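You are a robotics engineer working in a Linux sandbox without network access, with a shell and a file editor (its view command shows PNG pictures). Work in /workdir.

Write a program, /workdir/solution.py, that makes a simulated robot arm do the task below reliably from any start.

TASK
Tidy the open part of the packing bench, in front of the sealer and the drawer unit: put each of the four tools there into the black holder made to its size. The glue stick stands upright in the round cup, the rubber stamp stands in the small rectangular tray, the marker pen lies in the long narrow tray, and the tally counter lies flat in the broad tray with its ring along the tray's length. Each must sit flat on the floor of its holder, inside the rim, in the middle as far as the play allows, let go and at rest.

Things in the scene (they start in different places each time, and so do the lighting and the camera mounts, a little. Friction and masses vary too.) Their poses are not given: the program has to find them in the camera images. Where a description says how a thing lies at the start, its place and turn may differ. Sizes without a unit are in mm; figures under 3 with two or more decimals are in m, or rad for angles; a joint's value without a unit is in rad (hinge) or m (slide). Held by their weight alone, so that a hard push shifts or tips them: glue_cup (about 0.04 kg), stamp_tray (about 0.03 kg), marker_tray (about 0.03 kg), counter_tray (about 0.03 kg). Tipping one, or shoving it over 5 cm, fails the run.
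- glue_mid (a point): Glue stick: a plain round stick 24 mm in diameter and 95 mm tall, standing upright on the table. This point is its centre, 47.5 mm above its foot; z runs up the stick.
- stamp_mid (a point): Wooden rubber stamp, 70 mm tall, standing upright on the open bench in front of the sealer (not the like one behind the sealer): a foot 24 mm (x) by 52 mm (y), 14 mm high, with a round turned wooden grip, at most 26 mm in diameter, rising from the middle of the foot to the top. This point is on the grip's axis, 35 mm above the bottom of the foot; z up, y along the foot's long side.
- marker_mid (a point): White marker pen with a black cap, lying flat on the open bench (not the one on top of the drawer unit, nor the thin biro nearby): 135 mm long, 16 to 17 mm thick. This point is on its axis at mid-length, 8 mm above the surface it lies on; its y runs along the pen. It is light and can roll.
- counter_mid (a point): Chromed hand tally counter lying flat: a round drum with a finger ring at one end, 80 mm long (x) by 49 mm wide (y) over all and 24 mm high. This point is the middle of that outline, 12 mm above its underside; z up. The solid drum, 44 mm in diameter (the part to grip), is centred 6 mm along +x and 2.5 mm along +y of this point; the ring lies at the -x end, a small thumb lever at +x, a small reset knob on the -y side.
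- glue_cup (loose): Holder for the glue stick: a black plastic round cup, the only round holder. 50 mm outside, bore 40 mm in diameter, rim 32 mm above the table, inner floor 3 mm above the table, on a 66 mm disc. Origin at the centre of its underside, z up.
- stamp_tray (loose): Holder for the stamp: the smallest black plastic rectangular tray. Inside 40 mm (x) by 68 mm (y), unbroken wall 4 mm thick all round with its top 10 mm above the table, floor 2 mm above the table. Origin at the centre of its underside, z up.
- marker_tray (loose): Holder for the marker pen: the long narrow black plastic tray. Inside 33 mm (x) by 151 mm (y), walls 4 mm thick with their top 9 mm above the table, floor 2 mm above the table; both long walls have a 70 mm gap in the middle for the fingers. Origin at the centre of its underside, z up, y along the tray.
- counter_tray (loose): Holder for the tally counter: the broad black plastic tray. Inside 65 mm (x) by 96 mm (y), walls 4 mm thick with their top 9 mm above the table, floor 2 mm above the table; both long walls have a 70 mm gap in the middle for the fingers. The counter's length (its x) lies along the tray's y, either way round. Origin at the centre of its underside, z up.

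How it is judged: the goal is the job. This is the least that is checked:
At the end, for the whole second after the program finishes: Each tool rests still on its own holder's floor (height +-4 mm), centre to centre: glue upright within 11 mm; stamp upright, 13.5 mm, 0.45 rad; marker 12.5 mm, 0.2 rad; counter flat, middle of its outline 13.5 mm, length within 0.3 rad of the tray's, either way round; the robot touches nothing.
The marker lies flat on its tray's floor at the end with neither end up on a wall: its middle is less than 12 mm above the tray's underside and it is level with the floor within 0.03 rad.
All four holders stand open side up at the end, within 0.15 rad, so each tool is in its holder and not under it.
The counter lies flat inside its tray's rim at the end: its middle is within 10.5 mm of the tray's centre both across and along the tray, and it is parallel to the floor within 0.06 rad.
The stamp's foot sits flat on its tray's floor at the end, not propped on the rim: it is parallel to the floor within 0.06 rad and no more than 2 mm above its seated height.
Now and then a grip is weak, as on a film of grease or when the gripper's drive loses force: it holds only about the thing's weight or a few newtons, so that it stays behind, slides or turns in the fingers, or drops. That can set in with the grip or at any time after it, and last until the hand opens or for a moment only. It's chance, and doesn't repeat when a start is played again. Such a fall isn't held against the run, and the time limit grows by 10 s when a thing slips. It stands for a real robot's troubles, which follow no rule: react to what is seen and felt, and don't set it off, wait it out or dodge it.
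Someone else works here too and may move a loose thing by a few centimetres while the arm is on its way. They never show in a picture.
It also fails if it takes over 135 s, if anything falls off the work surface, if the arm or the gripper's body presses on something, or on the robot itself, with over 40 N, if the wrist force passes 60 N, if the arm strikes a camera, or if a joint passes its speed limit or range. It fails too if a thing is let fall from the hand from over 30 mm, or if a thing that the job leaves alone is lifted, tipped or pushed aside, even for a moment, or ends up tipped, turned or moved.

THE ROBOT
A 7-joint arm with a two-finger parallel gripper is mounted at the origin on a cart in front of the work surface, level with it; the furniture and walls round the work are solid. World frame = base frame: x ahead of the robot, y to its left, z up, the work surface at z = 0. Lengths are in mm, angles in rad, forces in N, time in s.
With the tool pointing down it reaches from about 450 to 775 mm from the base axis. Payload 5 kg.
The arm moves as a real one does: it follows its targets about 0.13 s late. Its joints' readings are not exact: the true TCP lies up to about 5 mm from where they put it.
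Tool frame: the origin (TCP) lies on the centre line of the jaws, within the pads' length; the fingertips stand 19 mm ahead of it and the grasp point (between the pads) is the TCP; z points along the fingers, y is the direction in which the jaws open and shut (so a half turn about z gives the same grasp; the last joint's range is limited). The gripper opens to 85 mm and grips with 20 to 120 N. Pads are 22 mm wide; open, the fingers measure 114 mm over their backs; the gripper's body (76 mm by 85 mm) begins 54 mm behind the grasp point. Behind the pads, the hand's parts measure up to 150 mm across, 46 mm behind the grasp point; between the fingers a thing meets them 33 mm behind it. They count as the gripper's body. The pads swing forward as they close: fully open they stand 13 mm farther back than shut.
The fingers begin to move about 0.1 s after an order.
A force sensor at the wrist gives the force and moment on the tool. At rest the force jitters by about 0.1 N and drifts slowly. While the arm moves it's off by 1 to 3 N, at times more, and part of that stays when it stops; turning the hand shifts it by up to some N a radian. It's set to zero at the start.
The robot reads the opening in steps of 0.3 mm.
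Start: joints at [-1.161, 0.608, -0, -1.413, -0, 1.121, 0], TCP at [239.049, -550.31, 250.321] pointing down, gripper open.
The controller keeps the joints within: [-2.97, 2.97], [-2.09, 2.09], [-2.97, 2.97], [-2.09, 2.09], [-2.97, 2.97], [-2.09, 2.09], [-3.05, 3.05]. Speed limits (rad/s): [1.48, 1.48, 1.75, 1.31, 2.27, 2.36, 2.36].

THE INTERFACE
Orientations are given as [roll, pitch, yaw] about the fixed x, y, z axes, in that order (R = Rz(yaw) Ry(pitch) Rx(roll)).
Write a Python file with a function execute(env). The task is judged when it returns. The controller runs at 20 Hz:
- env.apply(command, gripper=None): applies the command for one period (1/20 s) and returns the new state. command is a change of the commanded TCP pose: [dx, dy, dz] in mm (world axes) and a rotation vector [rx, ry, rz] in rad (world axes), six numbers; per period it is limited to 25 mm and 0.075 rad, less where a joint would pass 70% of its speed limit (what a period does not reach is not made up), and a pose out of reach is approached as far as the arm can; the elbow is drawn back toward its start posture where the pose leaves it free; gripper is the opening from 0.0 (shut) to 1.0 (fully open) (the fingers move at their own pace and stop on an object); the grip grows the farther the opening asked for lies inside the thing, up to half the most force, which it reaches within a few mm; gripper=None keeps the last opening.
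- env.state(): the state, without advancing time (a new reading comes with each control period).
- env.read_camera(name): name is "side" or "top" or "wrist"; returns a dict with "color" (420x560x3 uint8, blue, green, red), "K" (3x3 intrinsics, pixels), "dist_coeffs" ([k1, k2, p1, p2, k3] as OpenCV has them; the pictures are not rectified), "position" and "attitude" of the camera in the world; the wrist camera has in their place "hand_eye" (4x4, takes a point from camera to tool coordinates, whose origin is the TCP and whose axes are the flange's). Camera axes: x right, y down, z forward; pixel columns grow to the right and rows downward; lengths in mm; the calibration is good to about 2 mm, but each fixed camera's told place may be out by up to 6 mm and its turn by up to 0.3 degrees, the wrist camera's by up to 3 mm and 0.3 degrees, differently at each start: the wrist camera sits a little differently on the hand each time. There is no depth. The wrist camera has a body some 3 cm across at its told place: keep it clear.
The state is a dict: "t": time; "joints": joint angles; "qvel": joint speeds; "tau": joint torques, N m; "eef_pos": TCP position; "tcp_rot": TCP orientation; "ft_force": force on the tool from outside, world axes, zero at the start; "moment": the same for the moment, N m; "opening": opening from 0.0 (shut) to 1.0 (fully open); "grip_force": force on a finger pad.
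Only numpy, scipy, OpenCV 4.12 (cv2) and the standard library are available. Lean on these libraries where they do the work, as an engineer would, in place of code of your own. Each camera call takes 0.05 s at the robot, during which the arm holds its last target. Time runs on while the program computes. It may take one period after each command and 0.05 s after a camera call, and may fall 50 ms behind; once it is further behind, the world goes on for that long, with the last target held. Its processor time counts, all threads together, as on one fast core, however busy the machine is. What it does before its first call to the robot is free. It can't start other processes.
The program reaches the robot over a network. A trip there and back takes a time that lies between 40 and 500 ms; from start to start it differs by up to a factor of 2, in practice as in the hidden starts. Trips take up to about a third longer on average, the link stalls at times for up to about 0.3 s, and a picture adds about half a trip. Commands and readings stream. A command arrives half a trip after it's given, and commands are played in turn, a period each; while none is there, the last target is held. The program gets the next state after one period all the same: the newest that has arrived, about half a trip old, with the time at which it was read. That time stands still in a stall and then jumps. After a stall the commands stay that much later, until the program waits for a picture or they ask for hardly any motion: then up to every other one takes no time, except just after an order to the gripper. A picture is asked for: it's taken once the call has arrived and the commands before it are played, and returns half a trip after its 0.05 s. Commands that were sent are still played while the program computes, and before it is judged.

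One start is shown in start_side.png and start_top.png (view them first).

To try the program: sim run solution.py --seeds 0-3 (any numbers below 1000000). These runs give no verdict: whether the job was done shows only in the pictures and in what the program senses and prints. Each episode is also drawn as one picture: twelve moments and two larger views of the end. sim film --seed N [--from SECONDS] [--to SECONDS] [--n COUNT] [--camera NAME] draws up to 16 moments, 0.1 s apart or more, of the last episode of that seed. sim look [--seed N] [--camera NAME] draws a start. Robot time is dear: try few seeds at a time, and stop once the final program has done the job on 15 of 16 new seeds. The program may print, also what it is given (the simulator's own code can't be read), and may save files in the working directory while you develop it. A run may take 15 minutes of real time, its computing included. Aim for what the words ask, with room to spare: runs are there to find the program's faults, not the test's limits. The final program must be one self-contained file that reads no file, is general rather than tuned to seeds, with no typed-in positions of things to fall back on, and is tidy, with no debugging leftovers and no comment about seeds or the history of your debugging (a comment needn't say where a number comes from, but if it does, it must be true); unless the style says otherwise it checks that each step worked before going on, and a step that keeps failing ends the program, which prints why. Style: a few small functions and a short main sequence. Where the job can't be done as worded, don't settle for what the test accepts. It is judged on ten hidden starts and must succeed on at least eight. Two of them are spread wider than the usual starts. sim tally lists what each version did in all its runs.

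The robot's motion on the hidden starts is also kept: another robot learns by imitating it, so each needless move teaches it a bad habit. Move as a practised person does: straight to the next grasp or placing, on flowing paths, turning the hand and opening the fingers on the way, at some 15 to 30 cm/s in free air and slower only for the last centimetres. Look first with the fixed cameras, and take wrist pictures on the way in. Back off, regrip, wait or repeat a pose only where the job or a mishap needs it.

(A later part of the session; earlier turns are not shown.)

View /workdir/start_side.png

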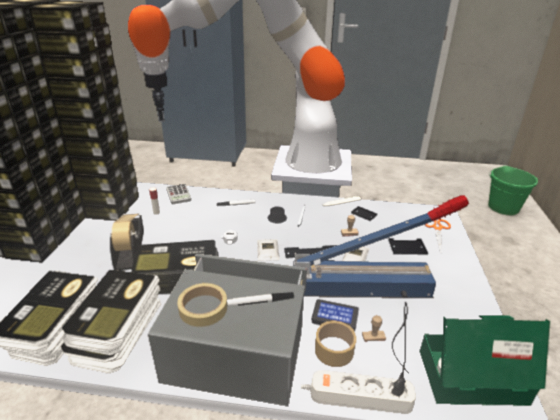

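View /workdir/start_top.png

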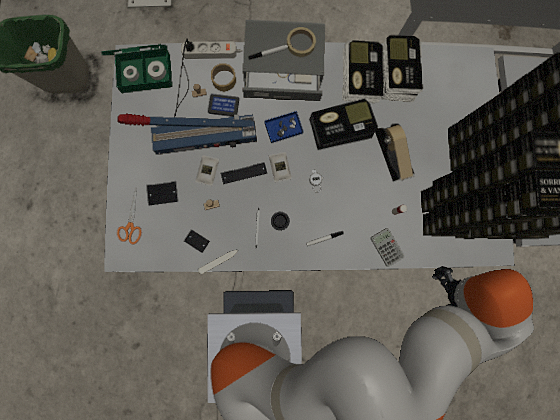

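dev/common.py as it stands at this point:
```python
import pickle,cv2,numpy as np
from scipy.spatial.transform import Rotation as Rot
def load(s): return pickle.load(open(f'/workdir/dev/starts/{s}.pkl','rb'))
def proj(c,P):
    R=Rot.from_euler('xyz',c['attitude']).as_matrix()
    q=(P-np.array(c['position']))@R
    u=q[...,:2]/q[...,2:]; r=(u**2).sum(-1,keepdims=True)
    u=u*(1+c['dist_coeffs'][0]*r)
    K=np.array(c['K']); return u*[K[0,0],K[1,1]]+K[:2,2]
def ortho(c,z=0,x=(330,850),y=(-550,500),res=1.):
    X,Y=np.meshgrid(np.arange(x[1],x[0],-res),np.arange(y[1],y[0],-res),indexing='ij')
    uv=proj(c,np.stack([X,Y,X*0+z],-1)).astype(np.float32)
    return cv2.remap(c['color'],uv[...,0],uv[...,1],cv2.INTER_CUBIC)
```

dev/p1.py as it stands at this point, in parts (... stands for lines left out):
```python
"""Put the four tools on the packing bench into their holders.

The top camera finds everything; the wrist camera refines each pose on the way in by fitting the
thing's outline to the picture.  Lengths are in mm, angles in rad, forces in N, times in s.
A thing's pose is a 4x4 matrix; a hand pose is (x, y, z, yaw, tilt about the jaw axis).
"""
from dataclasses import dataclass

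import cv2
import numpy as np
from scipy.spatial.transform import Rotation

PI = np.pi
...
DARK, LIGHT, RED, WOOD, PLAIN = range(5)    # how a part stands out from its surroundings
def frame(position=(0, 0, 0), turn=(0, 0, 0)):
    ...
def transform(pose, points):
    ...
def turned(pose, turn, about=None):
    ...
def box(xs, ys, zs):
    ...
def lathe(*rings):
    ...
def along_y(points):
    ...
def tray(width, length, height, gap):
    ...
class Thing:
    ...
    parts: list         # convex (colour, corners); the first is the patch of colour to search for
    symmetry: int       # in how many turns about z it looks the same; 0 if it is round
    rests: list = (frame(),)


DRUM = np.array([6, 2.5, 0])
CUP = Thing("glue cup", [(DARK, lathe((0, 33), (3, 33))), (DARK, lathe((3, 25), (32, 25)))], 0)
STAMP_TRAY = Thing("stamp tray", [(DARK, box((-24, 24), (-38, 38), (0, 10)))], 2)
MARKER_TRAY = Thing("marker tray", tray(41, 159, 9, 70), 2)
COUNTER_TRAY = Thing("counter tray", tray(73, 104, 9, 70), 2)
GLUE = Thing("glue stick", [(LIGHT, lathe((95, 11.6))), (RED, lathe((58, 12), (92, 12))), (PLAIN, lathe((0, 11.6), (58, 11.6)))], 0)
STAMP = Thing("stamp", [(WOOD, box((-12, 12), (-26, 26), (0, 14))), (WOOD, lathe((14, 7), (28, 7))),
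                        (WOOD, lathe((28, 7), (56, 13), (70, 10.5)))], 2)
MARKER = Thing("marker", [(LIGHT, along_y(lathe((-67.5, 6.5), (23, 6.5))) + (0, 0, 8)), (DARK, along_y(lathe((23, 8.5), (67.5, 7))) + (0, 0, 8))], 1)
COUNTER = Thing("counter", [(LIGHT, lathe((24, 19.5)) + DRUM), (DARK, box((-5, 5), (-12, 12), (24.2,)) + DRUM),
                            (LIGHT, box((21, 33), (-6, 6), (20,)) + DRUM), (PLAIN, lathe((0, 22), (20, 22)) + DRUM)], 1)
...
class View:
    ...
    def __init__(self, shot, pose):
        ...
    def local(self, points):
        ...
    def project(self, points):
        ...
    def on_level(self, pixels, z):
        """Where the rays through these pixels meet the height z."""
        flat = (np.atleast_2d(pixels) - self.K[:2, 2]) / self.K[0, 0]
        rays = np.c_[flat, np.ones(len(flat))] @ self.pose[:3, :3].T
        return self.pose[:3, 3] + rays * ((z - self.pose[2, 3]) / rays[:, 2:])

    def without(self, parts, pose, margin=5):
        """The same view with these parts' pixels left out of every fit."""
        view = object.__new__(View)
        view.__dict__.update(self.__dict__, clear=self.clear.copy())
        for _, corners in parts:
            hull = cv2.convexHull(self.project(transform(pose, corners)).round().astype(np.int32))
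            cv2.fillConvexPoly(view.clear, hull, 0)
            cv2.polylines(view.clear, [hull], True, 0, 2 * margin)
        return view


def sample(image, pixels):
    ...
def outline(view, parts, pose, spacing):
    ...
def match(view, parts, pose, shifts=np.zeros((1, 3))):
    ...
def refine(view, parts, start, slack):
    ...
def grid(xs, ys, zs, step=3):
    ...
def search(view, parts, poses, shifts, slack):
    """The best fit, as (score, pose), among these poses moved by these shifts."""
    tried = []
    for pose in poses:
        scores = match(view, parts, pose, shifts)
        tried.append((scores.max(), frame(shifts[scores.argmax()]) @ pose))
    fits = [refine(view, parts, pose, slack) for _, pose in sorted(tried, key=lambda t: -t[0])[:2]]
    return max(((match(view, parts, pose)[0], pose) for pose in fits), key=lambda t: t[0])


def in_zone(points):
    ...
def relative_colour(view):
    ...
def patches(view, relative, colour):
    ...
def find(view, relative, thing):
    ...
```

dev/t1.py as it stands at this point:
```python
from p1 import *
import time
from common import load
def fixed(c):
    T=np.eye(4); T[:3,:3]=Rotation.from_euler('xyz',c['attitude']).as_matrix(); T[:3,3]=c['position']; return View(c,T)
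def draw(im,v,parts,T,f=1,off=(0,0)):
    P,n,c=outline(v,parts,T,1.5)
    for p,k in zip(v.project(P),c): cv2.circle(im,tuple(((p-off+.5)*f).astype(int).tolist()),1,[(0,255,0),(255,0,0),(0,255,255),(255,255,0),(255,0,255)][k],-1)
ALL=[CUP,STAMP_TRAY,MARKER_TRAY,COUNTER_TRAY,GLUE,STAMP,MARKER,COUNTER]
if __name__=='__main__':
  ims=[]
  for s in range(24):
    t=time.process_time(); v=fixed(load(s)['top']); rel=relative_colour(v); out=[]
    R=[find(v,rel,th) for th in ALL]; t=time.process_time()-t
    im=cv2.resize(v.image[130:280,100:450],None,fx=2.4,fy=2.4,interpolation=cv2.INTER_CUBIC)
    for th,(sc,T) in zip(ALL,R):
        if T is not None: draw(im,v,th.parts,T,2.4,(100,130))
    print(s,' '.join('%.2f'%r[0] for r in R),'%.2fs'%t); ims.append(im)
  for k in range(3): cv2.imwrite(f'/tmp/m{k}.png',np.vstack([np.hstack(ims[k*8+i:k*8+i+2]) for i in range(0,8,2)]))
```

```bash
cd /workdir; cat > solution.py <<'E'
"""Put the four tools on the packing bench into their holders.

The top camera finds the tools, the holders and the clutter.  The wrist camera refines each pose on
the way in, by fitting the thing's outline to the picture.  Units are mm, rad, N and s.  A thing's
pose is a 4x4 matrix with its origin on the underside; a hand is (x, y, z, yaw, tilt about the jaw axis).
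"""
import copy
import functools
import itertools
from dataclasses import dataclass

import cv2
import numpy as np
from scipy.spatial.transform import Rotation

cv2.setNumThreads(1)

PI = np.pi
PERIOD = 0.05
FULL_OPENING = 85
HOVER = 65              # height above a grasp or a seat at which the wrist picture is taken
CRUISE = 270            # speed in free air
GOOD_FIT = 0.55         # least outline score that counts as having seen a thing
ATTEMPTS = 4
UP = np.array([0, 0, 1, 0, 0.0])


class Mishap(Exception):
    """A step did not work."""


# ------------------------------------------------------------------ geometry

def frame(position=(0, 0, 0), turn=(0, 0, 0)):
    pose = np.eye(4)
    pose[:3, :3] = cv2.Rodrigues(np.array(turn, float))[0]
    pose[:3, 3] = position
    return pose


def from_angles(position, angles):
    return frame(position, Rotation.from_euler("xyz", angles).as_rotvec())


def transform(pose, points):
    return points @ pose[:3, :3].T + pose[:3, 3]


def turned(pose, turn, about=None):
    """The pose turned by a rotation vector about a point, by default its own origin."""
    about = pose[:3, 3] if about is None else about
    return frame(about, turn) @ frame(-about) @ pose


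def heading(pose):
    return np.arctan2(pose[..., 1, 0], pose[..., 0, 0])


def wrap(angle):
    return (angle + PI) % (2 * PI) - PI


def hand_poses(hands):
    """The tool frames of an array of hands."""
    cy, sy, ct, st = (f(hands[..., i]) for i in (3, 4) for f in (np.cos, np.sin))
    x, y, z, nil = hands[..., 0], hands[..., 1], hands[..., 2], np.zeros_like(cy)
    rows = [cy * ct, sy, cy * st, x, sy * ct, -cy, sy * st, y, st, nil, -ct, z, nil, nil, nil, nil + 1]
    return np.stack(rows, -1).reshape(cy.shape + (4, 4))


def hand_of(pose):
    yaw = np.arctan2(pose[0, 1], -pose[1, 1])
    return unwound(np.array([*pose[:3, 3], yaw, np.arctan2(pose[2, 0], -pose[2, 2])]))


def unwound(hands):
    """The hands with the yaw that lies within a half turn of the last joint's middle."""
    bearing = np.arctan2(hands[..., 1], hands[..., 0])
    hands[..., 3] = bearing + wrap(hands[..., 3] - bearing)
    return hands


def grid(xs, ys, zs, step=3):
    axes = [np.arange(low, high + 0.1, step) for low, high in (xs, ys, zs)]
    return np.stack(np.meshgrid(*axes), -1).reshape(-1, 3)


# ------------------------------------------------------------------ the things

DARK, LIGHT, RED, WOOD, PLAIN = range(5)    # how a part stands out; PLAIN may be lighter or darker


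def box(xs, ys, zs):
    return np.array(list(itertools.product(xs, ys, zs)), float)


def lathe(*rings):
    """The corners of a round part, from (height, radius) pairs."""
    angles = np.linspace(0, 2 * PI, 24, endpoint=False)
    return np.array([(r * np.cos(a), r * np.sin(a), z) for z, r in rings for a in angles])


def rod(*rings):
    """A round part of the marker, which lies along y."""
    return lathe(*rings)[:, [0, 2, 1]] + (0, 0, 8)


def gapped_tray(width, length):
    x, y = width / 2, length / 2
    return [(DARK, box((-x, x), ys, (0, top))) for ys, top in (((-y, y), 2), ((-y, -35), 9), ((35, y), 9))]


@dataclass(eq=False)
class Holder:
    name: str
    parts: list         # convex pieces, as (colour, corners)
    floor: float
    symmetry: int       # the number of turns about z in which it looks the same; 0 if it is round
    keys = 1
    rests = [frame()]


@dataclass(eq=False)
class Tool:
    name: str
    parts: list
    keys: int           # this many of the first parts are patches of colour worth searching for
    symmetry: int
    rests: list         # the ways it can lie on the bench; the first is the proper one
    holder: Holder
    seats: np.ndarray   # the turns it may have in the holder
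    grip: np.ndarray    # the point to grip
    width: float        # its thickness there
    yaws: np.ndarray    # the turns the hand may have on it


ALL_ROUND = np.arange(12) * PI / 6
DRUM = np.array([6, 2.5, 0])
CUP = Holder("glue cup", [(DARK, lathe((0, 33), (3, 33))), (DARK, lathe((3, 25), (32, 25)))], 3, 0)
STAMP_TRAY = Holder("stamp tray", [(DARK, box((-24, 24), (-38, 38), (0, 10)))], 2, 2)
MARKER_TRAY = Holder("marker tray", gapped_tray(41, 159), 2, 2)
COUNTER_TRAY = Holder("counter tray", gapped_tray(73, 104), 2, 2)
GLUE = Tool(
    "glue stick",
    [(RED, lathe((58, 12), (92, 12))), (LIGHT, lathe((95, 11.8))), (PLAIN, lathe((0, 11.7), (58, 11.7)))],
    keys=2, symmetry=0, rests=[frame(), frame((0, 0, 12), (0, PI / 2, 0))],
    holder=CUP, seats=ALL_ROUND, grip=np.array([0, 0, 73]), width=24, yaws=ALL_ROUND)
STAMP = Tool(
    "stamp",
    [(WOOD, box((-12, 12), (-26, 26), (0, 14))), (WOOD, lathe((14, 7), (28, 7))),
     (WOOD, lathe((28, 7), (56, 12.5), (70, 10)))],
    keys=1, symmetry=2, rests=[frame(), frame((0, 0, 12), (0, PI / 2, 0)), frame((0, 0, 25), (PI / 2 + 0.22, 0, 0))],
    holder=STAMP_TRAY, seats=np.array([0, PI]), grip=np.array([0, 0, 54]), width=26, yaws=ALL_ROUND)
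MARKER = Tool(
    "marker",
    [(DARK, rod((23, 8.5), (67.5, 7))), (LIGHT, rod((-66.5, 6.5), (23, 6.5)))],
    keys=2, symmetry=1, rests=[frame()],
    holder=MARKER_TRAY, seats=np.array([0, PI]), grip=np.array([0, 0, 8]), width=16, yaws=np.array([-PI, PI]) / 2)
COUNTER = Tool(
    "counter",
    [(DARK, box((-5, 5), (-12, 12), (24.2,)) + DRUM), (LIGHT, lathe((24, 19.5)) + DRUM),
     (LIGHT, box((21, 33), (-6, 6), (20,)) + DRUM), (PLAIN, lathe((0, 22), (20, 22)) + DRUM)],
    keys=2, symmetry=1, rests=[frame()],
    holder=COUNTER_TRAY, seats=np.array([-PI, PI]) / 2, grip=DRUM + (0, 0, 24), width=44,
    yaws=np.array([0, 0.7, -0.7, PI, PI + 0.7, PI - 0.7]))     # on the reset knob or clear of it
TOOLS = [GLUE, STAMP, MARKER, COUNTER]


def corners(thing):
    return np.concatenate([points for _, points in thing.parts])


# ------------------------------------------------------------------ the hand and the arm

OPEN_PADS = [(DARK, box((-10, 10), (side * 42.5, side * 49.8), (4, -31))) for side in (-1, 1)]


def fingertip(opening):
    """How far the fingertips stand ahead of the TCP."""
    return 19 - 13 * (opening / FULL_OPENING) ** 2.6


def hand_shape(opening):
    """Convex parts that cover the hand as the wrist camera sees it."""
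    half, tip = opening / 2, fingertip(opening)
    parts = [box((-20, 22), (-45, 45), (-57, -60))]
    for side in (-1, 1):
        parts += [box((-11, 10), (half, half + 8), (tip - 2, tip - 38)) * (1, side, 1),
                  box((-8, 7), (half + 8, half + 14), (tip - 10, tip - 38)) * (1, side, 1),
                  np.r_[box((-18, 18), (half + 3, half + 28), (tip - 42,)),
                        box((-18, 18), (half / 2 + 2, 75), (-60,))] * (1, side, 1)]
    return [(DARK, points) for points in parts]


def hand_spheres(opening):
    """Spheres (x, y, z, radius) that cover the fingers, the body, the camera and the wrist."""
    half, tip = opening / 2, fingertip(opening)
    finger = [(-4, half + 5, tip - 7, 7), (4, half + 5, tip - 7, 7), (0, half + 7, tip - 22, 11),
              (0, half + 14, tip - 47, 17), (0, half / 4 + 45, -60, 19)]
    body = [(0, 0, -75, 40), (0, 0, -115, 45), (74, 12, -123, 24), (0, 0, -190, 58), (0, 0, -280, 93)]
    return np.r_[finger, np.multiply(finger, (1, -1, 1, 1)), body]


def arm_joints(poses):
    """Joints 1, 2, 4, 5, 6 and 7 with the elbow up, and the wrist's distance from the shoulder."""
    poses = poses.reshape(-1, 4, 4)
    x, y, z = (poses[:, :3, 3] - 280 * poses[:, :3, 2] - (0, 0, 360)).T
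    span = np.sqrt(x * x + y * y + z * z)
    bend = np.arccos(np.clip((span ** 2 - 420 ** 2 - 400 ** 2) / (2 * 420 * 400), -1, 1))
    base = np.arctan2(y, x)
    shoulder = np.arctan2(np.hypot(x, y), z) - np.arctan2(400 * np.sin(bend), 420 + 400 * np.cos(bend))
    forearm = Rotation.from_euler("ZY", np.c_[base, shoulder + bend]).as_matrix()
    w = forearm.transpose(0, 2, 1) @ poses[:, :3, :3]
    wrist = np.arctan2(w[:, 1, 2], w[:, 0, 2]), np.arccos(w[:, 2, 2]), np.arctan2(-w[:, 2, 1], w[:, 2, 0])
    return np.stack([base, shoulder, -bend, *wrist], 1), span


def strain(hands):
    """A cost that rises steeply as the arm nears a joint's stop, full stretch or a straight wrist."""
    joints, span = arm_joints(hand_poses(hands))
    excess = [(430 - span) / 6, (span - 785) / 8, (abs(joints[:, 3]) - 2.4) / 0.15, (0.4 - joints[:, 4]) / 0.1,
              (joints[:, 4] - 1.9) / 0.06, (abs(joints[:, 5]) - 2.6) / 0.08]
    return (np.maximum(excess, 0) ** 2).sum(0).reshape(hands.shape[:-1])


def schedule(waypoints, speeds):
    """One hand per period along the waypoints, within the joints' speeds, corners and ends rounded off."""
    steps = np.diff(waypoints, axis=0)
    swings = abs(wrap(np.diff(arm_joints(hand_poses(waypoints))[0], axis=0)))
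    spans = np.max([np.linalg.norm(steps[:, :3], axis=1) / speeds, np.hypot(*steps[:, 3:].T) / 1.25,
                    (swings / (0.56 * np.array([1.48, 1.48, 1.31, 2.27, 2.36, 2.36]))).max(1)], axis=0)
    times = np.r_[0, np.cumsum(spans + 1e-6)]
    window = np.hanning(10)[1:-1]
    ticks = np.arange(2 - len(window), times[-1] / PERIOD + len(window)) * PERIOD
    return np.stack([np.convolve(np.interp(ticks, times, column), window / window.sum(), "valid")
                     for column in waypoints.T], 1)


class Arm:
    """Streams hands to the controller and keeps the newest readings."""

    def __init__(self, env):
        self.env, self.state = env, env.state()
        self.hand = self.home = hand_of(self.sensed())
        self.target = self.sensed()
        self.order = FULL_OPENING       # the opening asked for
        self.lift = 0                   # how far it must rise before it may move sideways
        shot = env.read_camera("wrist")
        self.hand_eye = calibrated(View(shot, self.target @ shot["hand_eye"]), np.array(shot["hand_eye"]))

    def sensed(self):
        return from_angles(self.state["eef_pos"], self.state["tcp_rot"])

    def opening(self):
        return self.state["opening"] * FULL_OPENING

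    def send(self, hand):
        pose = hand_poses(hand)
        turn = cv2.Rodrigues(pose[:3, :3] @ self.target[:3, :3].T)[0].ravel()
        self.state = self.env.apply(np.r_[pose[:3, 3] - self.target[:3, 3], turn], self.order / FULL_OPENING)
        self.hand, self.target = hand, pose

    def move(self, waypoints, speeds, until=lambda: False):
        """Move through the waypoints; True if the condition stopped it."""
        for hand in schedule(np.vstack([self.hand, waypoints]), speeds):
            self.send(hand)
            if until():
                return True
        return False

    def wait(self, seconds, until):
        for _ in range(round(seconds / PERIOD)):
            if until():
                return True
            self.send(self.hand)
        return until()

    def look(self):
        """A wrist picture with the hand masked out."""
        shot = self.env.read_camera("wrist")
        self.state = self.env.state()
        pose = self.sensed()
        if np.abs((pose - self.target)[:3] * (150, 150, 150, 1)).max() > 4:     # a command was cut short
            self.hand, self.target = hand_of(pose), pose
        return View(shot, pose @ self.hand_eye).without(hand_shape(self.opening()), pose)

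    def look_from_top(self):
        shot = self.env.read_camera("top")
        return View(shot, from_angles(shot["position"], shot["attitude"]))


# ------------------------------------------------------------------ vision

def in_zone(points):
    """Whether points lie in the open part of the bench, within the arm's reach."""
    x, y = points[..., 0], points[..., 1]
    return (x > 295) & (x < 745) & (y > -600) & (y < 500) & (np.hypot(x, y) < 800)


class View:
    """A rectified picture, in colours relative to the bare bench, with its camera's pose."""

    def __init__(self, shot, pose):
        self.pose, self.K = pose, np.array(shot["K"], float)
        image = cv2.undistort(shot["color"], self.K, np.array(shot["dist_coeffs"], float)).astype(np.float32)
        self.relative = cv2.GaussianBlur(image, (3, 3), 0.6) / self.bench_colour(image)
        blue, green, red = cv2.split(self.relative)
        light = (blue + green + red) / 3
        self.contrast = {DARK: light / -0.35, LIGHT: light / 0.1, PLAIN: light / 0.12,
                         RED: (red - green) / 0.15, WOOD: (red - blue) / (light + 0.4) / 0.12}
        self.clear = np.pad(np.ones_like(light[3:-3, 3:-3]), 3)

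    def bench_colour(self, image):
        small = cv2.resize(image, None, fx=0.1, fy=0.1, interpolation=cv2.INTER_AREA)
        pixels = np.stack(np.meshgrid(*(np.arange(n) * 10 + 5 for n in small.shape[1::-1])), -1)
        bench = in_zone(self.on_level(pixels, 0)) & (small.min(2) > 50)
        colour = np.median(small[bench], axis=0) if bench.any() else small.mean((0, 1))
        for tolerance in (0.2, 0.1, 0.06):
            bare = np.dstack([bench & (abs(small / colour - 1).max(2) < tolerance)] * 3).astype(np.float32)
            total, weight = (cv2.GaussianBlur(layer, (0, 0), 3.2) for layer in (small * bare, bare))
            colour = (total + 1e-4 * colour) / (weight + 1e-4)
        return cv2.resize(colour, image.shape[1::-1])

    def project(self, points):
        local = (points - self.pose[:3, 3]) @ self.pose[:3, :3]
        return local[..., :2] / np.maximum(local[..., 2:], 10) * self.K[0, 0] + self.K[:2, 2]

    def on_level(self, pixels, z):
        """Where the rays through these pixels meet the height z."""
        rays = (pixels - self.K[:2, 2]) / self.K[0, 0] @ self.pose[:3, :2].T + self.pose[:3, 2]
        return self.pose[:3, 3] + rays * ((z - self.pose[2, 3]) / rays[..., 2:])

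    def scale(self, point):
        return self.K[0, 0] / np.linalg.norm(point - self.pose[:3, 3])

    def placed(self, pose):
        view = copy.copy(self)
        view.pose = pose
        return view

    def without(self, parts, pose, margin=4):
        """The same view with these parts' pixels left out of every fit."""
        view = copy.copy(self)
        view.clear = self.clear.copy()
        for _, points in parts:
            hull = cv2.convexHull(self.project(transform(pose, points)).round().astype(np.int32))
            cv2.fillConvexPoly(view.clear, hull, 0)
            cv2.polylines(view.clear, [hull], True, 0, 2 * margin)
        return view


def sample(image, pixels):
    return cv2.remap(image, pixels.astype(np.float32), None, cv2.INTER_LINEAR)


def outline(view, parts, pose, spacing):
    """Points on the visible edges of the parts, with their outward normals in the picture and colours."""
    hulls, rims = [], []
    for colour, points in parts:
        points = transform(pose, points)
        pixels, scale = view.project(points), view.scale(points.mean(0))
        order = cv2.convexHull(pixels.astype(np.float32), returnPoints=False)[:, 0]
        start, end = order, np.r_[order[1:], order[0]]
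        sides = pixels[end] - pixels[start]
        lengths = np.hypot(*sides.T) + 1e-9
        normals, run = sides[:, ::-1] * (1, -1) / lengths[:, None], np.cumsum(lengths)
        at = np.arange(min(spacing * scale, run[-1]) / 2, run[-1], spacing * scale)
        side = np.searchsorted(run, at)
        back = ((run[side] - at) / lengths[side])[:, None]
        hulls.append((colour, scale, normals, (normals * pixels[start]).sum(1)))
        rims.append((points[start[side]] * back + points[end[side]] * (1 - back), normals[side],
                     np.full(len(at), colour), np.full(len(at), scale)))
    points, normals, colours, scales = map(np.concatenate, zip(*rims))
    outside, seen = view.project(points) + normals, np.ones(len(points), bool)
    for colour, scale, planes, offsets in hulls:
        seen &= ~((outside @ planes.T < offsets).all(1) & ((scales < scale) | (colours == colour)))
    return points[seen], normals[seen], colours[seen]


def match(view, parts, pose, shifts):
    """For each shift of the pose, how well the outline agrees with the picture; 1 at best."""
    points, normals, colours = outline(view, parts, pose, spacing=5)
    across = (normals * max(1.2, 2.2 * view.scale(pose[:3, 3]))).astype(np.float32)
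    axes = view.pose[:3, :3] @ view.K.T
    points, shifts = (((points - view.pose[:3, 3]) @ axes).astype(np.float32), (shifts @ axes).astype(np.float32))
    total, count = 0, 0.1 * len(points)
    for colour in set(colours):
        rows = colours == colour
        u, v, depth = (points[rows, i] + shifts[:, i, None] for i in range(3))
        u, v, (du, dv) = u / depth, v / depth, across[rows].T
        inner, outer = (cv2.remap(view.contrast[colour], u + side * du, v + side * dv, cv2.INTER_LINEAR)
                        for side in (-1, 1))
        clear = cv2.remap(view.clear, u, v, cv2.INTER_NEAREST)
        step = abs(inner - outer) if colour == PLAIN else inner - outer
        total, count = total + (np.clip(step, -1, 1) * clear).sum(1), count + clear.sum(1)
    return 1.1 * total / count


def refine(view, parts, pose, slack):
    """Pull the outline onto the picture's edges; slack is how freely each of the six freedoms gives."""
    moved, stiffness = np.zeros(6), 1 / np.square(slack)
    for reach in (4.5, 3, 2, 1.5, 1.5):
        points, normals, colours = outline(view, parts, pose, spacing=2)
        pixels = view.project(points)
        offsets = np.linspace(-1, 1, 25) * max(2, reach * view.scale(pose[:3, 3]))
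        lines = pixels[:, None] + normals[:, None] * offsets[:, None]
        fall = np.zeros(lines.shape[:2])
        for colour in set(colours):
            image, rows = view.contrast[colour], colours == colour
            across = 0.7 * normals[rows, None]
            step = sample(image, lines[rows] - across) - sample(image, lines[rows] + across)
            fall[rows] = abs(step) if colour == PLAIN else step
        peak = fall.max(1)
        crest = np.maximum(fall - 0.7 * peak[:, None], 0) + 1e-9
        error = crest @ offsets / crest.sum(1)
        weight = np.clip(peak / 0.4 - 0.3, 0, 1) * sample(view.clear, pixels[None])[0]
        weight /= (1 + (error / (0.4 * offsets[-1])) ** 2) ** 2
        slopes = ((view.project(points + np.eye(3)[:, None]) - pixels) * normals).sum(2).T
        jacobian = np.c_[slopes, np.cross(points - pose[:3, 3], slopes)]
        step = np.linalg.solve(jacobian.T @ (jacobian * weight[:, None]) + np.diag(stiffness),
                               jacobian.T @ (weight * error) - stiffness * moved)
        pose, moved = frame(step[:3]) @ turned(pose, step[3:]), moved + step
    return pose


def search(view, parts, poses, shifts, slack):
    """The best fit, as (score, pose), among these poses moved by these shifts."""
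    scores = np.array([match(view, parts, pose, shifts) for pose in poses])
    best, shift = np.unravel_index(scores.argmax(), scores.shape)
    pose = refine(view, parts, frame(shifts[shift]) @ poses[best], slack)
    return match(view, parts, pose, np.zeros((1, 3)))[0], pose


def patches(view, colour):
    """The centre pixel, size and direction of each patch of this colour in the zone."""
    blue, green, red = cv2.split(view.relative)
    mask = (np.maximum(red, blue) < 0.72 if colour == DARK else green > 1.07 if colour == LIGHT else
            red > 1.25 * (blue if colour == WOOD else green) + 0.03) & (view.clear > 0)
    for contour in cv2.findContours(mask.astype(np.uint8), cv2.RETR_LIST, cv2.CHAIN_APPROX_NONE)[0]:
        rim = view.on_level(contour[:, 0], 0) if len(contour) > 5 else np.zeros((1, 3))
        if in_zone(rim.mean(0)):
            centre, size, angle = cv2.minAreaRect(rim[:, :2].astype(np.float32))
            yield view.project(np.array([*centre, 0])), np.sort(size), np.radians(angle) + (size[0] < size[1]) * PI / 2


def find(view, thing, rests):
    """The best fit, as (score, pose), of a thing anywhere in the zone, resting in one of these ways."""
    poses = []
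    for (colour, points), rest in itertools.product(thing.parts[:thing.keys], rests):
        extent = np.ptp(transform(rest, points), axis=0)[:2]
        for pixel, size, angle in patches(view, colour):
            if not np.all((size > 0.4 * np.sort(extent) - 3) & (size < 1.3 * np.sort(extent) + 25)):
                continue
            yaws = np.arange(16) * PI / 8
            if thing.symmetry == 0 and rest[2, 2] > 0.9:
                yaws = yaws[:1]
            elif extent.max() > 60:
                yaws = angle + (extent[0] < extent[1]) * PI / 2 + np.array([0, PI])
            for yaw in yaws:
                pose = frame(turn=(0, 0, yaw)) @ rest
                centre = transform(pose, points.mean(0))
                poses.append(frame(view.on_level(pixel, centre[2]) - centre) @ pose)
    if not poses:
        return 0, None
    return search(view, thing.parts, poses, grid((-12, 12), (-12, 12), (0, 0)), (20, 20, 0.01, 1e-3, 1e-3, 0.3))


def calibrated(view, hand_eye):
    """The wrist camera's place on the hand, corrected by where it sees the open pads."""
    links = [(DARK, box((-30, 20), (side * 51, side * 80), (0, -40))) for side in (-1, 1)]
    view = view.placed(hand_eye).without(links + hand_shape(FULL_OPENING)[3::3], frame(), 1)
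    score, pads = search(view, OPEN_PADS, [frame()], grid((-3, 3), (-3, 3), (0, 0), 1.5), (2, 2, 2) + (1e-4,) * 3)
    return np.linalg.inv(pads) @ hand_eye if score > GOOD_FIT else hand_eye


def in_hand(view, arm, tool, held):
    """The tool's pose in the tool frame, in case it has slid or turned in the fingers."""
    view, slack = view.placed(arm.hand_eye), (3, 0.5, 0.5, 0.005, 0.05, 0.05)
    score, pose = search(view, tool.parts, [held], grid((-3, 3), (0, 0), (0, 0)), slack)
    if score < 0.75:
        poses = [turned(held, (0, pitch, 0), np.zeros(3)) for pitch in np.arange(-1.2, 1.21, 0.1)]
        other = search(view, tool.parts, poses, grid((-15, 15), (0, 0), (-6, 36)), (5, 0.5, 5, 0.005, 0.2, 0.2))
        score, pose = other if other[0] > score + 0.08 else (score, pose)
    return pose if score > 0.45 else held


# ------------------------------------------------------------------ what is where

class Bench:
    """The poses of the tools and holders, and maps of the distance to the clutter."""
    CELL, CORNER = 4, np.array([150, -900, 0])

    def __init__(self, view):
        self.poses, self.unconfirmed, self.offsets = {}, set(), []
        self.offset = np.zeros(3)       # what the wrist camera adds to the top camera's positions
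        for thing in [tool.holder for tool in TOOLS] + TOOLS:
            score, pose = find(view, thing, thing.rests[:1])
            if score < 0.45:
                raise Mishap(f"the top camera does not show the {thing.name}")
            self.poses[thing], view = pose, view.without(thing.parts, pose, 2)
        self.unconfirmed = set(self.poses)
        self.layers = self.clutter(view)

    def clutter(self, view):
        """(Distance map, height) of flat clutter, of bulky things, and of those too tall to reach over."""
        cells = np.pad(np.indices((200, 375)).transpose(1, 2, 0), ((0, 0), (0, 0), (0, 1))) * self.CELL + self.CORNER
        odd = (abs(cv2.blur(view.relative, (2, 2)) - 1).max(2) > 0.08) * view.clear

        def covered(z):
            return sample(1 - odd, view.project(cells + (0, 0, z))) < 0.5

        flat = (covered(0) & (cells[..., 0] > 310) & (cells[..., 1] < 500)).astype(np.uint8)
        flat = cv2.morphologyEx(flat, cv2.MORPH_CLOSE, np.ones((3, 3)))
        _, labels = cv2.connectedComponents(cv2.morphologyEx(flat, cv2.MORPH_OPEN, np.ones((5, 5))))
        areas = np.bincount(labels.ravel())
        hidden = np.all([covered(z) for z in range(100, 700, 100)], axis=0)
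        bulky = (areas * self.CELL ** 2 > 13000)[labels] & (labels > 0)
        towering = bulky & (np.bincount(labels.ravel(), hidden.ravel()) > 0.8 * areas)[labels]
        return [(cv2.distanceTransform((mask == 0).astype(np.uint8), cv2.DIST_L2, 5) * self.CELL, height)
                for mask, height in ((flat, 20), (bulky, 190), (towering, 2000))]

    def spot(self, view, thing):
        """Refine a thing's pose in a wrist picture; it may have been moved by some centimetres."""
        before = self.poses[thing]
        turns = [0] if thing.symmetry == 0 and before[2, 2] > 0.9 else np.arange(-0.48, 0.5, 0.08)
        score, pose = search(view, thing.parts, [turned(before, (0, 0, turn)) for turn in turns],
                             grid((-60, 60), (-60, 60), (0, 0), 4), (20, 20, 2, 1e-3, 1e-3, 0.3))
        if score < GOOD_FIT:
            raise Mishap(f"the {thing.name} is not where it was")
        self.poses[thing], error = pose, (pose - before)[:3, 3]
        if thing in self.unconfirmed:
            self.unconfirmed.remove(thing)
            if np.linalg.norm(error) < 15:
                self.offsets.append(self.offset + error)
                change = np.mean(self.offsets, axis=0) - self.offset
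                self.offset += change
                self.poses.update({other: frame(change) @ self.poses[other] for other in self.unconfirmed})

    def crowding(self, hands, spheres, poses, margin):
        """A cost for each hand that rises as the spheres come within the margin of anything."""
        tools = hand_poses(hands).reshape(-1, 4, 4).astype(np.float32)
        centres = np.c_[spheres[:, :3], np.ones(len(spheres))].astype(np.float32)
        x, y, z = (tools[:, i] @ centres.T for i in range(3))
        origin = self.CORNER + self.offset
        cells = np.dstack([y - origin[1], x - origin[0]]) / self.CELL
        gaps = [np.hypot(sample(distance, np.clip(cells, 0, (373, 198))), np.maximum(z - height, 0))
                for distance, height in self.layers]
        for thing, pose in poses.items():
            level = frame(turn=(0, 0, np.arctan2(*pose[1::-1, np.argmin(abs(pose[2, :2]))])))
            points = transform(pose, corners(thing)) @ level[:3, :3]
            low, high, (c, s) = points.min(0).tolist(), points.max(0).tolist(), level[:2, 0].tolist()
            gaps.append(np.sqrt(sum(np.maximum(np.maximum(low[i] - value, value - high[i]), 0) ** 2
                                    for i, value in enumerate((c * x + s * y, c * y - s * x, z)))))
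        gaps = (np.array(gaps) - spheres[:, 3]).min(2)
        return 5 * (np.maximum(1 - gaps / margin, 0) ** 2).sum(0).reshape(hands.shape[:-1])


def seat(tool, poses):
    return poses[tool.holder] @ frame((0, 0, tool.holder.floor))


# ------------------------------------------------------------------ planning; costs are in seconds

def grasps(tool, pose):
    """The hands that could grip the tool.  A toppled one is taken aslant, to be set up in the air."""
    yaws, tilts, bottom = heading(pose) + tool.yaws, np.arange(-2, 3) * 0.17, transform(pose, corners(tool))[:, 2].min()
    if len(tool.rests) > 1 and pose[2, 2] < 0.98:
        yaws, tilts = np.arctan2(pose[1, 2], pose[0, 2]) + np.array([0, PI]), np.arange(-7, 8) * 0.16
    hands = np.array([(*transform(pose, tool.grip), yaw, tilt) for yaw in yaws for tilt in tilts])
    lowest = bottom + 3 + fingertip(tool.width) * np.cos(hands[:, 4]) + 11 * abs(np.sin(hands[:, 4]))
    hands[:, 2] = np.maximum(hands[:, 2], lowest)
    return unwound(hands)


def placings(tool, held, goal):
    """For each pose of the tool in the hand, the hands that seat it squarely at the goal."""
    hands = np.zeros((len(held), len(tool.seats), 5))
    hands[..., 4] = np.arctan2(held[:, 0, 2], -held[:, 2, 2])[:, None]
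    hands[..., 3] = heading(goal) + tool.seats - heading(hand_poses(hands) @ held[:, None])
    hands[..., :3] = goal[:3, 3] - (hand_poses(hands) @ held[:, None])[..., :3, 3]
    return unwound(hands)


def duration(start, end):
    change = end - start
    turning = np.hypot(change[..., 3], change[..., 4])
    return np.maximum(np.linalg.norm(change[..., :3], axis=-1) / CRUISE, turning / 1.25) + 0.2 * turning


def awkwardness(bench, poses, tool, hands):
    others = {thing: pose for thing, pose in poses.items() if thing not in (tool, tool.holder)}
    others.update({tool.holder: poses[tool.holder]} if hands[..., 2].max() < -1e9 else {})
    return (bench.crowding(hands, hand_spheres(tool.width + 24), others, 20) + 3 * abs(hands[..., 4]) ** 1.5
            + np.maximum(strain(hands), strain(hands + HOVER * UP)))


def best_grasp(bench, poses, tool, start):
    """(Cost, grasp, placing) of the easiest way to take the tool to its holder."""
    picks = grasps(tool, poses[tool])
    places = placings(tool, np.linalg.inv(hand_poses(picks)) @ poses[tool], seat(tool, poses))
    costs = (duration(start, picks) + awkwardness(bench, poses, tool, picks))[:, None]
    costs = costs + duration(picks[:, None], places) + awkwardness(bench, poses, tool, places)
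    pick, place = np.unravel_index(costs.argmin(), costs.shape)
    return costs.min(), picks[pick], places[pick, place]


def best_placing(bench, tool, held, start):
    hands = placings(tool, held[None], seat(tool, bench.poses))[0]
    return hands[np.argmin(duration(start, hands) + awkwardness(bench, bench.poses, tool, hands))]


def best_order(bench, start):
    """The order with the least travel in which no tool is in the way of another."""
    @functools.cache
    def job(tool, done):
        poses = bench.poses | {other: seat(other, bench.poses) for other in done}
        return best_grasp(bench, poses, tool, unwound(np.r_[bench.poses[tool][:3, 3], start[3:]]))

    def cost(order):
        total, hand = 0, start
        for i, tool in enumerate(order):
            effort, pick, place = job(tool, frozenset(order[:i]) & {GLUE, STAMP})
            total, hand = total + effort + np.linalg.norm((pick - hand)[:2]) / CRUISE, place
        return total

    return min(itertools.permutations(TOOLS), key=cost)


def best_route(bench, start, end, spheres, poses):
    """Waypoints of the shortest arch from start to end that stays clear and within reach."""
    u = np.linspace(0, 1, 25)[:, None]
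    line = start + (end - start) * (u * u * (3 - 2 * u) * 0.7 + 0.3 * u)
    outward = np.r_[(start + end)[:2], 0, 0, 0] / np.linalg.norm((start + end)[:2])
    size = min(1, np.linalg.norm((end - start)[:2]) / 150)
    routes = np.array([line + 4 * u * (1 - u) * (rise * size * UP + bow * outward)
                       for rise in (25, 60, 100) for bow in (0, -40, 40, -90, 90)])
    lengths = np.linalg.norm(np.diff(routes[..., :3], axis=1), axis=2).sum(1)
    trouble = bench.crowding(routes, spheres, poses, 35) + strain(routes)
    return routes[np.argmin(lengths / CRUISE + 0.2 * trouble.sum(1))]


# ------------------------------------------------------------------ the steps

def travel(arm, bench, goal, tool=None, held=None):
    """Rise clear and swing over to the goal, with the tool if one is held."""
    spheres, poses = hand_spheres(arm.order + 12 * bool(tool)), dict(bench.poses)
    if tool:
        spheres = np.r_[spheres, np.pad(transform(held, corners(tool)[::7]), ((0, 0), (0, 1)))]
        del poses[tool]
    route = best_route(bench, arm.hand + arm.lift * UP, goal, spheres, poses)
    speeds = np.r_[170, np.full(len(route) - 3, CRUISE), 170, 110]
    top, arm.lift = route[0, 2], 0
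    if arm.move(route, speeds, lambda: tool and arm.opening() < arm.order + 2):
        arm.lift = max(0, top - arm.hand[2])
        raise Mishap(f"the {tool.name} slipped from the fingers")


def above(hand):
    """Where to look from before a grasp: back along the fingers."""
    return hand - HOVER * np.r_[hand_poses(hand)[:3, 2], 0, 0]


def lower(arm, start, goal, last_speed, force):
    """Line up and come down from start to goal; True if something pushed back on the way."""
    idle = arm.state["ft_force"][2]

    def pushed():
        return arm.state["ft_force"][2] - idle > (force if arm.hand[2] < goal[2] + 12 else 8)

    way = goal + (start - goal) * np.array([[45], [10], [0]]) / HOVER
    arm.lift = HOVER
    return arm.move(way, np.array([130, 130, last_speed]), pushed) or pushed


def pick(arm, bench, tool):
    """Grip the tool and return its pose in the tool frame."""
    hand = best_grasp(bench, bench.poses, tool, arm.hand)[1]
    for _ in range(ATTEMPTS):
        arm.order = tool.width + 24 if not arm.lift else arm.order
        travel_open(arm, bench, above(hand), tool.width + 24)
        bench.spot(arm.look(), tool)
        hand = best_grasp(bench, bench.poses, tool, arm.hand)[1]
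        if np.linalg.norm((above(hand) - arm.hand) * (1, 1, 1, 40, 80)) < 25:
            break
    if lower(arm, above(hand), hand, 50, 6) is True:
        raise Mishap(f"the fingers met something on the way to the {tool.name}")
    arm.order = tool.width - 12
    firm = arm.wait(1.5, lambda: arm.state["grip_force"] > 25)
    if not firm or not -6 < arm.opening() - tool.width < 8:
        raise Mishap(f"no firm grip on the {tool.name}")
    return np.linalg.inv(arm.target) @ bench.poses[tool]


def travel_open(arm, bench, goal, opening):
    arm.order = opening
    travel(arm, bench, goal)


def place(arm, bench, tool, held):
    """Carry the tool to its holder, set it on the floor and let go."""
    hand = best_placing(bench, tool, held, arm.hand)
    for _ in range(ATTEMPTS):
        travel(arm, bench, hand + HOVER * UP, tool, held)
        view = arm.look()
        held = in_hand(view, arm, tool, held)
        bench.spot(view.without(tool.parts, arm.sensed() @ held, 6), tool.holder)
        hand = best_placing(bench, tool, held, arm.hand)
        if np.linalg.norm((hand + HOVER * UP - arm.hand) * (1, 1, 1, 40, 80)) < 25:
            break
    pushed = lower(arm, hand + HOVER * UP, hand - 1 * UP, 25, 2.5)
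    if pushed is not True:
        arm.move([hand - 7 * UP], 12, pushed)
    arm.wait(0.4, lambda: False)
    bench.poses[tool] = arm.sensed() @ held
    arm.order = tool.width + 20
    arm.wait(1.5, lambda: arm.opening() > tool.width + 14)
    arm.look()


def execute(env):
    arm = Arm(env)
    bench = Bench(arm.look_from_top())
    for tool in best_order(bench, arm.hand):
        place(arm, bench, tool, pick(arm, bench, tool))
    arm.move([arm.hand + arm.lift * UP], 170)
E
cd dev; cat > t1.py <<'E'
import sys; sys.path.insert(0,'/workdir')
from solution import *
import time
from common import load
def fixed(c): return View(c,from_angles(c['position'],c['attitude']))
def draw(im,v,parts,T,f=1,off=(0,0),col=None):
    P,n,c=outline(v,parts,T,1.5)
    for p,k in zip(v.project(P),c): cv2.circle(im,tuple(((p-off+.5)*f).astype(int).tolist()),1,col or [(0,255,0),(255,0,0),(0,255,255),(255,255,0),(255,0,255)][k],-1)
def show(v): return (v.relative*170).clip(0,255).astype(np.uint8)
ALL=[CUP,STAMP_TRAY,MARKER_TRAY,COUNTER_TRAY,GLUE,STAMP,MARKER,COUNTER]
if __name__=='__main__':
  import solution
  ims=[]; F=solution.find; sc=[]
  def f2(*a): r=F(*a); sc.append(r[0]); return r
  solution.find=f2
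  for s in range(24):
    sc.clear(); t=time.process_time(); v=fixed(load(s)['top']); b=Bench(v); t1=time.process_time()
    start=np.array([239,-550,250,-1.161,0]); order=best_order(b,start); t2=time.process_time()
    im=np.full((200,375,3),255,np.uint8)
    for (d,h),c in zip(b.layers,(200,130,50)): im[d==0]=c
    im=cv2.resize(im[::-1,::-1],None,fx=2,fy=2,interpolation=0)
    px=lambda p:(int((600-p[1])/2),int((950-p[0])/2))
    for th,T in b.poses.items(): cv2.polylines(im,[cv2.convexHull(np.array([px(p) for p in transform(T,corners(th))]))],True,(0,0,0) if th in TOOLS else (0,150,0))
    hand=start; poses=dict(b.poses); out=''
    for k,tool in enumerate(order):
        c,pk,pl=best_grasp(b,poses,tool,hand); out+=' | %s %.1f t%.2f a%.1f %.1f'%(tool.name[:6],c,pk[4],awkwardness(b,poses,tool,pk[None])[0],awkwardness(b,poses,tool,pl[None])[0]); hand=pl; poses[tool]=seat(tool,poses)
        for h,col in((pk,(0,0,255)),(pl,(255,0,0))):
            S=hand_spheres(tool.width+24)
            for p,r in list(zip(transform(hand_poses(h),S[:,:3]),S[:,3])):
                if r in(7,19,24,93): cv2.circle(im,px(p),int(r/2),col,1)
            cv2.putText(im,str(k),px(h),0,.5,col,2)
    cv2.putText(im,str(s),(5,390),0,.8,(0,0,0),2)
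    print(s,' '.join('%.2f'%r for r in sc),'%.2fs %.2fs'%(t1-t,t2-t1),out); ims.append(im)
  for k in range(3): cv2.imwrite(f'/tmp/m{k}.png',np.vstack([np.hstack(ims[k*8+i:k*8+i+2]) for i in range(0,8,2)]))
E
python3 t1.py
```

View /tmp/m1.png

```text
0 1.00 1.00 1.00 1.00 0.77 1.00 0.90 0.95 1.87s 0.15s  | glue s 2.3 t0.00 a0.0 0.0 | marker 3.0 t0.00 a0.0 0.0 | stamp 2.3 t0.00 a0.0 0.0 | counte 1.7 t0.00 a0.0 0.0
1 1.00 1.00 1.00 1.00 0.73 0.99 0.71 0.92 1.85s 0.15s  | marker 3.0 t0.00 a0.0 0.0 | stamp 2.3 t0.00 a0.0 0.0 | counte 3.5 t0.17 a0.2 0.2 | glue s 2.9 t0.00 a0.0 0.0
2 1.00 1.00 1.00 1.00 0.77 0.99 0.93 0.88 1.72s 0.14s  | glue s 2.5 t0.00 a0.0 0.0 | stamp 2.8 t0.00 a0.0 0.0 | marker 4.9 t0.00 a0.0 0.0 | counte 3.3 t-0.17 a0.9 0.2
3 1.00 1.00 0.99 1.00 0.69 0.99 0.91 0.97 1.86s 0.12s  | counte 4.2 t0.00 a0.0 0.0 | marker 2.3 t0.00 a0.0 0.0 | stamp 3.0 t0.00 a0.0 0.0 | glue s 1.4 t0.00 a0.0 0.0
4 1.00 1.00 1.00 0.99 0.82 0.99 0.97 0.90 1.82s 0.15s  | counte 3.9 t0.00 a0.0 0.0 | stamp 3.3 t0.00 a0.1 0.0 | glue s 2.2 t0.00 a0.0 0.0 | marker 1.5 t0.00 a0.0 0.0
5 1.00 1.00 1.00 1.00 0.76 0.99 0.93 0.76 1.60s 0.17s  | glue s 4.2 t0.00 a0.0 0.0 | marker 3.4 t0.00 a0.0 0.0 | counte 2.6 t0.00 a0.0 0.0 | stamp 3.0 t0.34 a0.6 0.6
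6 1.00 0.99 1.00 1.00 0.71 0.98 0.94 0.72 1.29s 0.14s  | counte 4.1 t0.00 a0.0 0.0 | stamp 1.9 t0.00 a0.1 0.0 | glue s 3.0 t0.00 a0.0 0.0 | marker 1.4 t0.00 a0.0 0.0
7 1.00 1.00 1.00 1.00 0.72 0.99 0.97 0.81 1.73s 0.17s  | glue s 2.4 t0.00 a0.0 0.0 | marker 2.3 t0.00 a0.0 0.0 | stamp 1.8 t0.00 a0.0 0.0 | counte 3.5 t0.00 a0.0 0.0
8 1.00 1.00 1.00 1.00 0.79 1.00 0.89 0.90 1.62s 0.14s  | marker 2.5 t0.00 a0.0 0.0 | stamp 3.7 t-0.17 a0.2 0.3 | counte 3.0 t0.00 a0.0 0.0 | glue s 3.0 t0.00 a0.0 0.0
9 1.00 1.00 1.00 1.00 0.79 0.99 0.93 0.96 1.59s 0.14s  | stamp 2.5 t0.00 a0.0 0.0 | glue s 3.4 t-0.17 a0.2 1.2 | marker 3.1 t0.00 a0.0 0.0 | counte 2.2 t0.00 a0.0 0.0
10 1.00 1.00 1.00 1.00 0.76 0.98 0.93 0.91 1.72s 0.17s  | counte 3.8 t0.00 a0.0 0.0 | stamp 3.5 t0.00 a0.0 0.0 | glue s 2.6 t0.00 a0.0 0.0 | marker 2.6 t0.00 a0.0 0.0
11 1.00 1.00 1.00 1.00 0.73 0.99 0.94 0.94 1.79s 0.11s  | marker 4.8 t0.17 a0.2 0.2 | counte 2.2 t0.00 a0.0 0.0 | glue s 1.7 t0.00 a0.0 0.0 | stamp 1.6 t0.00 a0.0 0.0
12 1.00 1.00 1.00 0.99 0.76 1.00 0.97 0.90 1.46s 0.12s  | glue s 2.6 t0.00 a0.0 0.0 | marker 3.0 t0.00 a0.4 0.0 | stamp 3.4 t0.00 a0.0 0.0 | counte 2.1 t0.00 a0.0 0.0
13 1.00 1.00 1.00 1.00 0.72 1.00 0.92 0.78 1.38s 0.14s  | counte 4.5 t0.17 a0.4 0.2 | marker 1.8 t0.00 a0.0 0.0 | stamp 2.0 t0.00 a0.0 0.0 | glue s 2.8 t0.00 a0.0 0.0
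14 1.00 1.00 1.00 1.00 0.77 1.00 0.96 0.92 1.64s 0.14s  | glue s 5.7 t-0.17 a0.2 0.2 | stamp 4.4 t-0.17 a0.2 0.3 | marker 2.4 t0.00 a0.0 0.0 | counte 1.3 t0.00 a0.0 0.0
15 1.00 1.00 1.00 0.99 0.77 0.99 0.94 0.78 1.58s 0.15s  | counte 4.8 t0.00 a0.0 0.0 | stamp 1.9 t0.00 a0.0 0.0 | glue s 2.6 t0.00 a0.0 0.0 | marker 1.4 t0.00 a0.0 0.0
16 1.00 1.00 1.00 1.00 0.73 1.00 0.86 0.89 1.62s 0.13s  | stamp 2.7 t0.00 a0.0 0.0 | glue s 3.0 t0.00 a0.0 0.0 | marker 3.4 t0.00 a0.0 0.6 | counte 1.6 t0.00 a0.0 0.0
17 1.00 0.99 1.00 1.00 0.72 1.00 1.00 0.87 1.48s 0.14s  | counte 2.5 t0.00 a0.0 0.4 | glue s 3.1 t0.00 a0.0 0.0 | marker 1.7 t0.00 a0.0 0.0 | stamp 2.4 t0.00 a0.0 0.0
18 1.00 1.00 1.00 1.00 0.79 0.98 0.92 0.94 1.78s 0.18s  | stamp 3.2 t0.00 a0.0 0.0 | glue s 3.2 t-0.17 a0.2 0.2 | counte 2.2 t0.00 a0.0 0.0 | marker 3.9 t0.00 a0.0 0.7
19 1.00 1.00 1.00 1.00 0.77 1.00 0.93 0.73 1.48s 0.13s  | counte 3.3 t0.00 a0.0 0.0 | marker 1.5 t0.00 a0.0 0.0 | glue s 3.0 t0.00 a0.0 0.0 | stamp 2.5 t0.17 a0.2 0.2
20 1.00 1.00 1.00 1.00 0.74 0.94 0.65 0.94 1.71s 0.11s  | stamp 3.1 t0.17 a0.5 0.2 | counte 4.8 t0.34 a0.6 0.6 | glue s 1.8 t0.00 a0.0 0.0 | marker 2.2 t0.00 a0.0 0.0
21 1.00 1.00 0.99 1.00 0.71 0.99 0.89 0.95 1.67s 0.14s  | marker 5.9 t-0.17 a2.8 0.2 | glue s 1.4 t0.00 a0.0 0.0 | counte 2.5 t0.00 a0.0 0.0 | stamp 1.8 t0.00 a0.0 0.0
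22 1.00 1.00 1.00 1.00 0.82 0.99 0.95 0.74 1.57s 0.15s  | counte 2.3 t0.00 a0.0 0.0 | stamp 3.9 t0.00 a0.0 0.0 | marker 3.1 t-0.34 a0.6 0.9 | glue s 3.1 t0.00 a0.0 0.0
23 1.00 1.00 1.00 1.00 0.75 1.00 0.91 0.88 1.80s 0.16s  | marker 4.5 t0.00 a0.0 0.0 | glue s 1.9 t0.00 a0.0 0.0 | stamp 2.5 t0.00 a0.1 0.0 | counte 3.1 t0.00 a0.0 0.5
```

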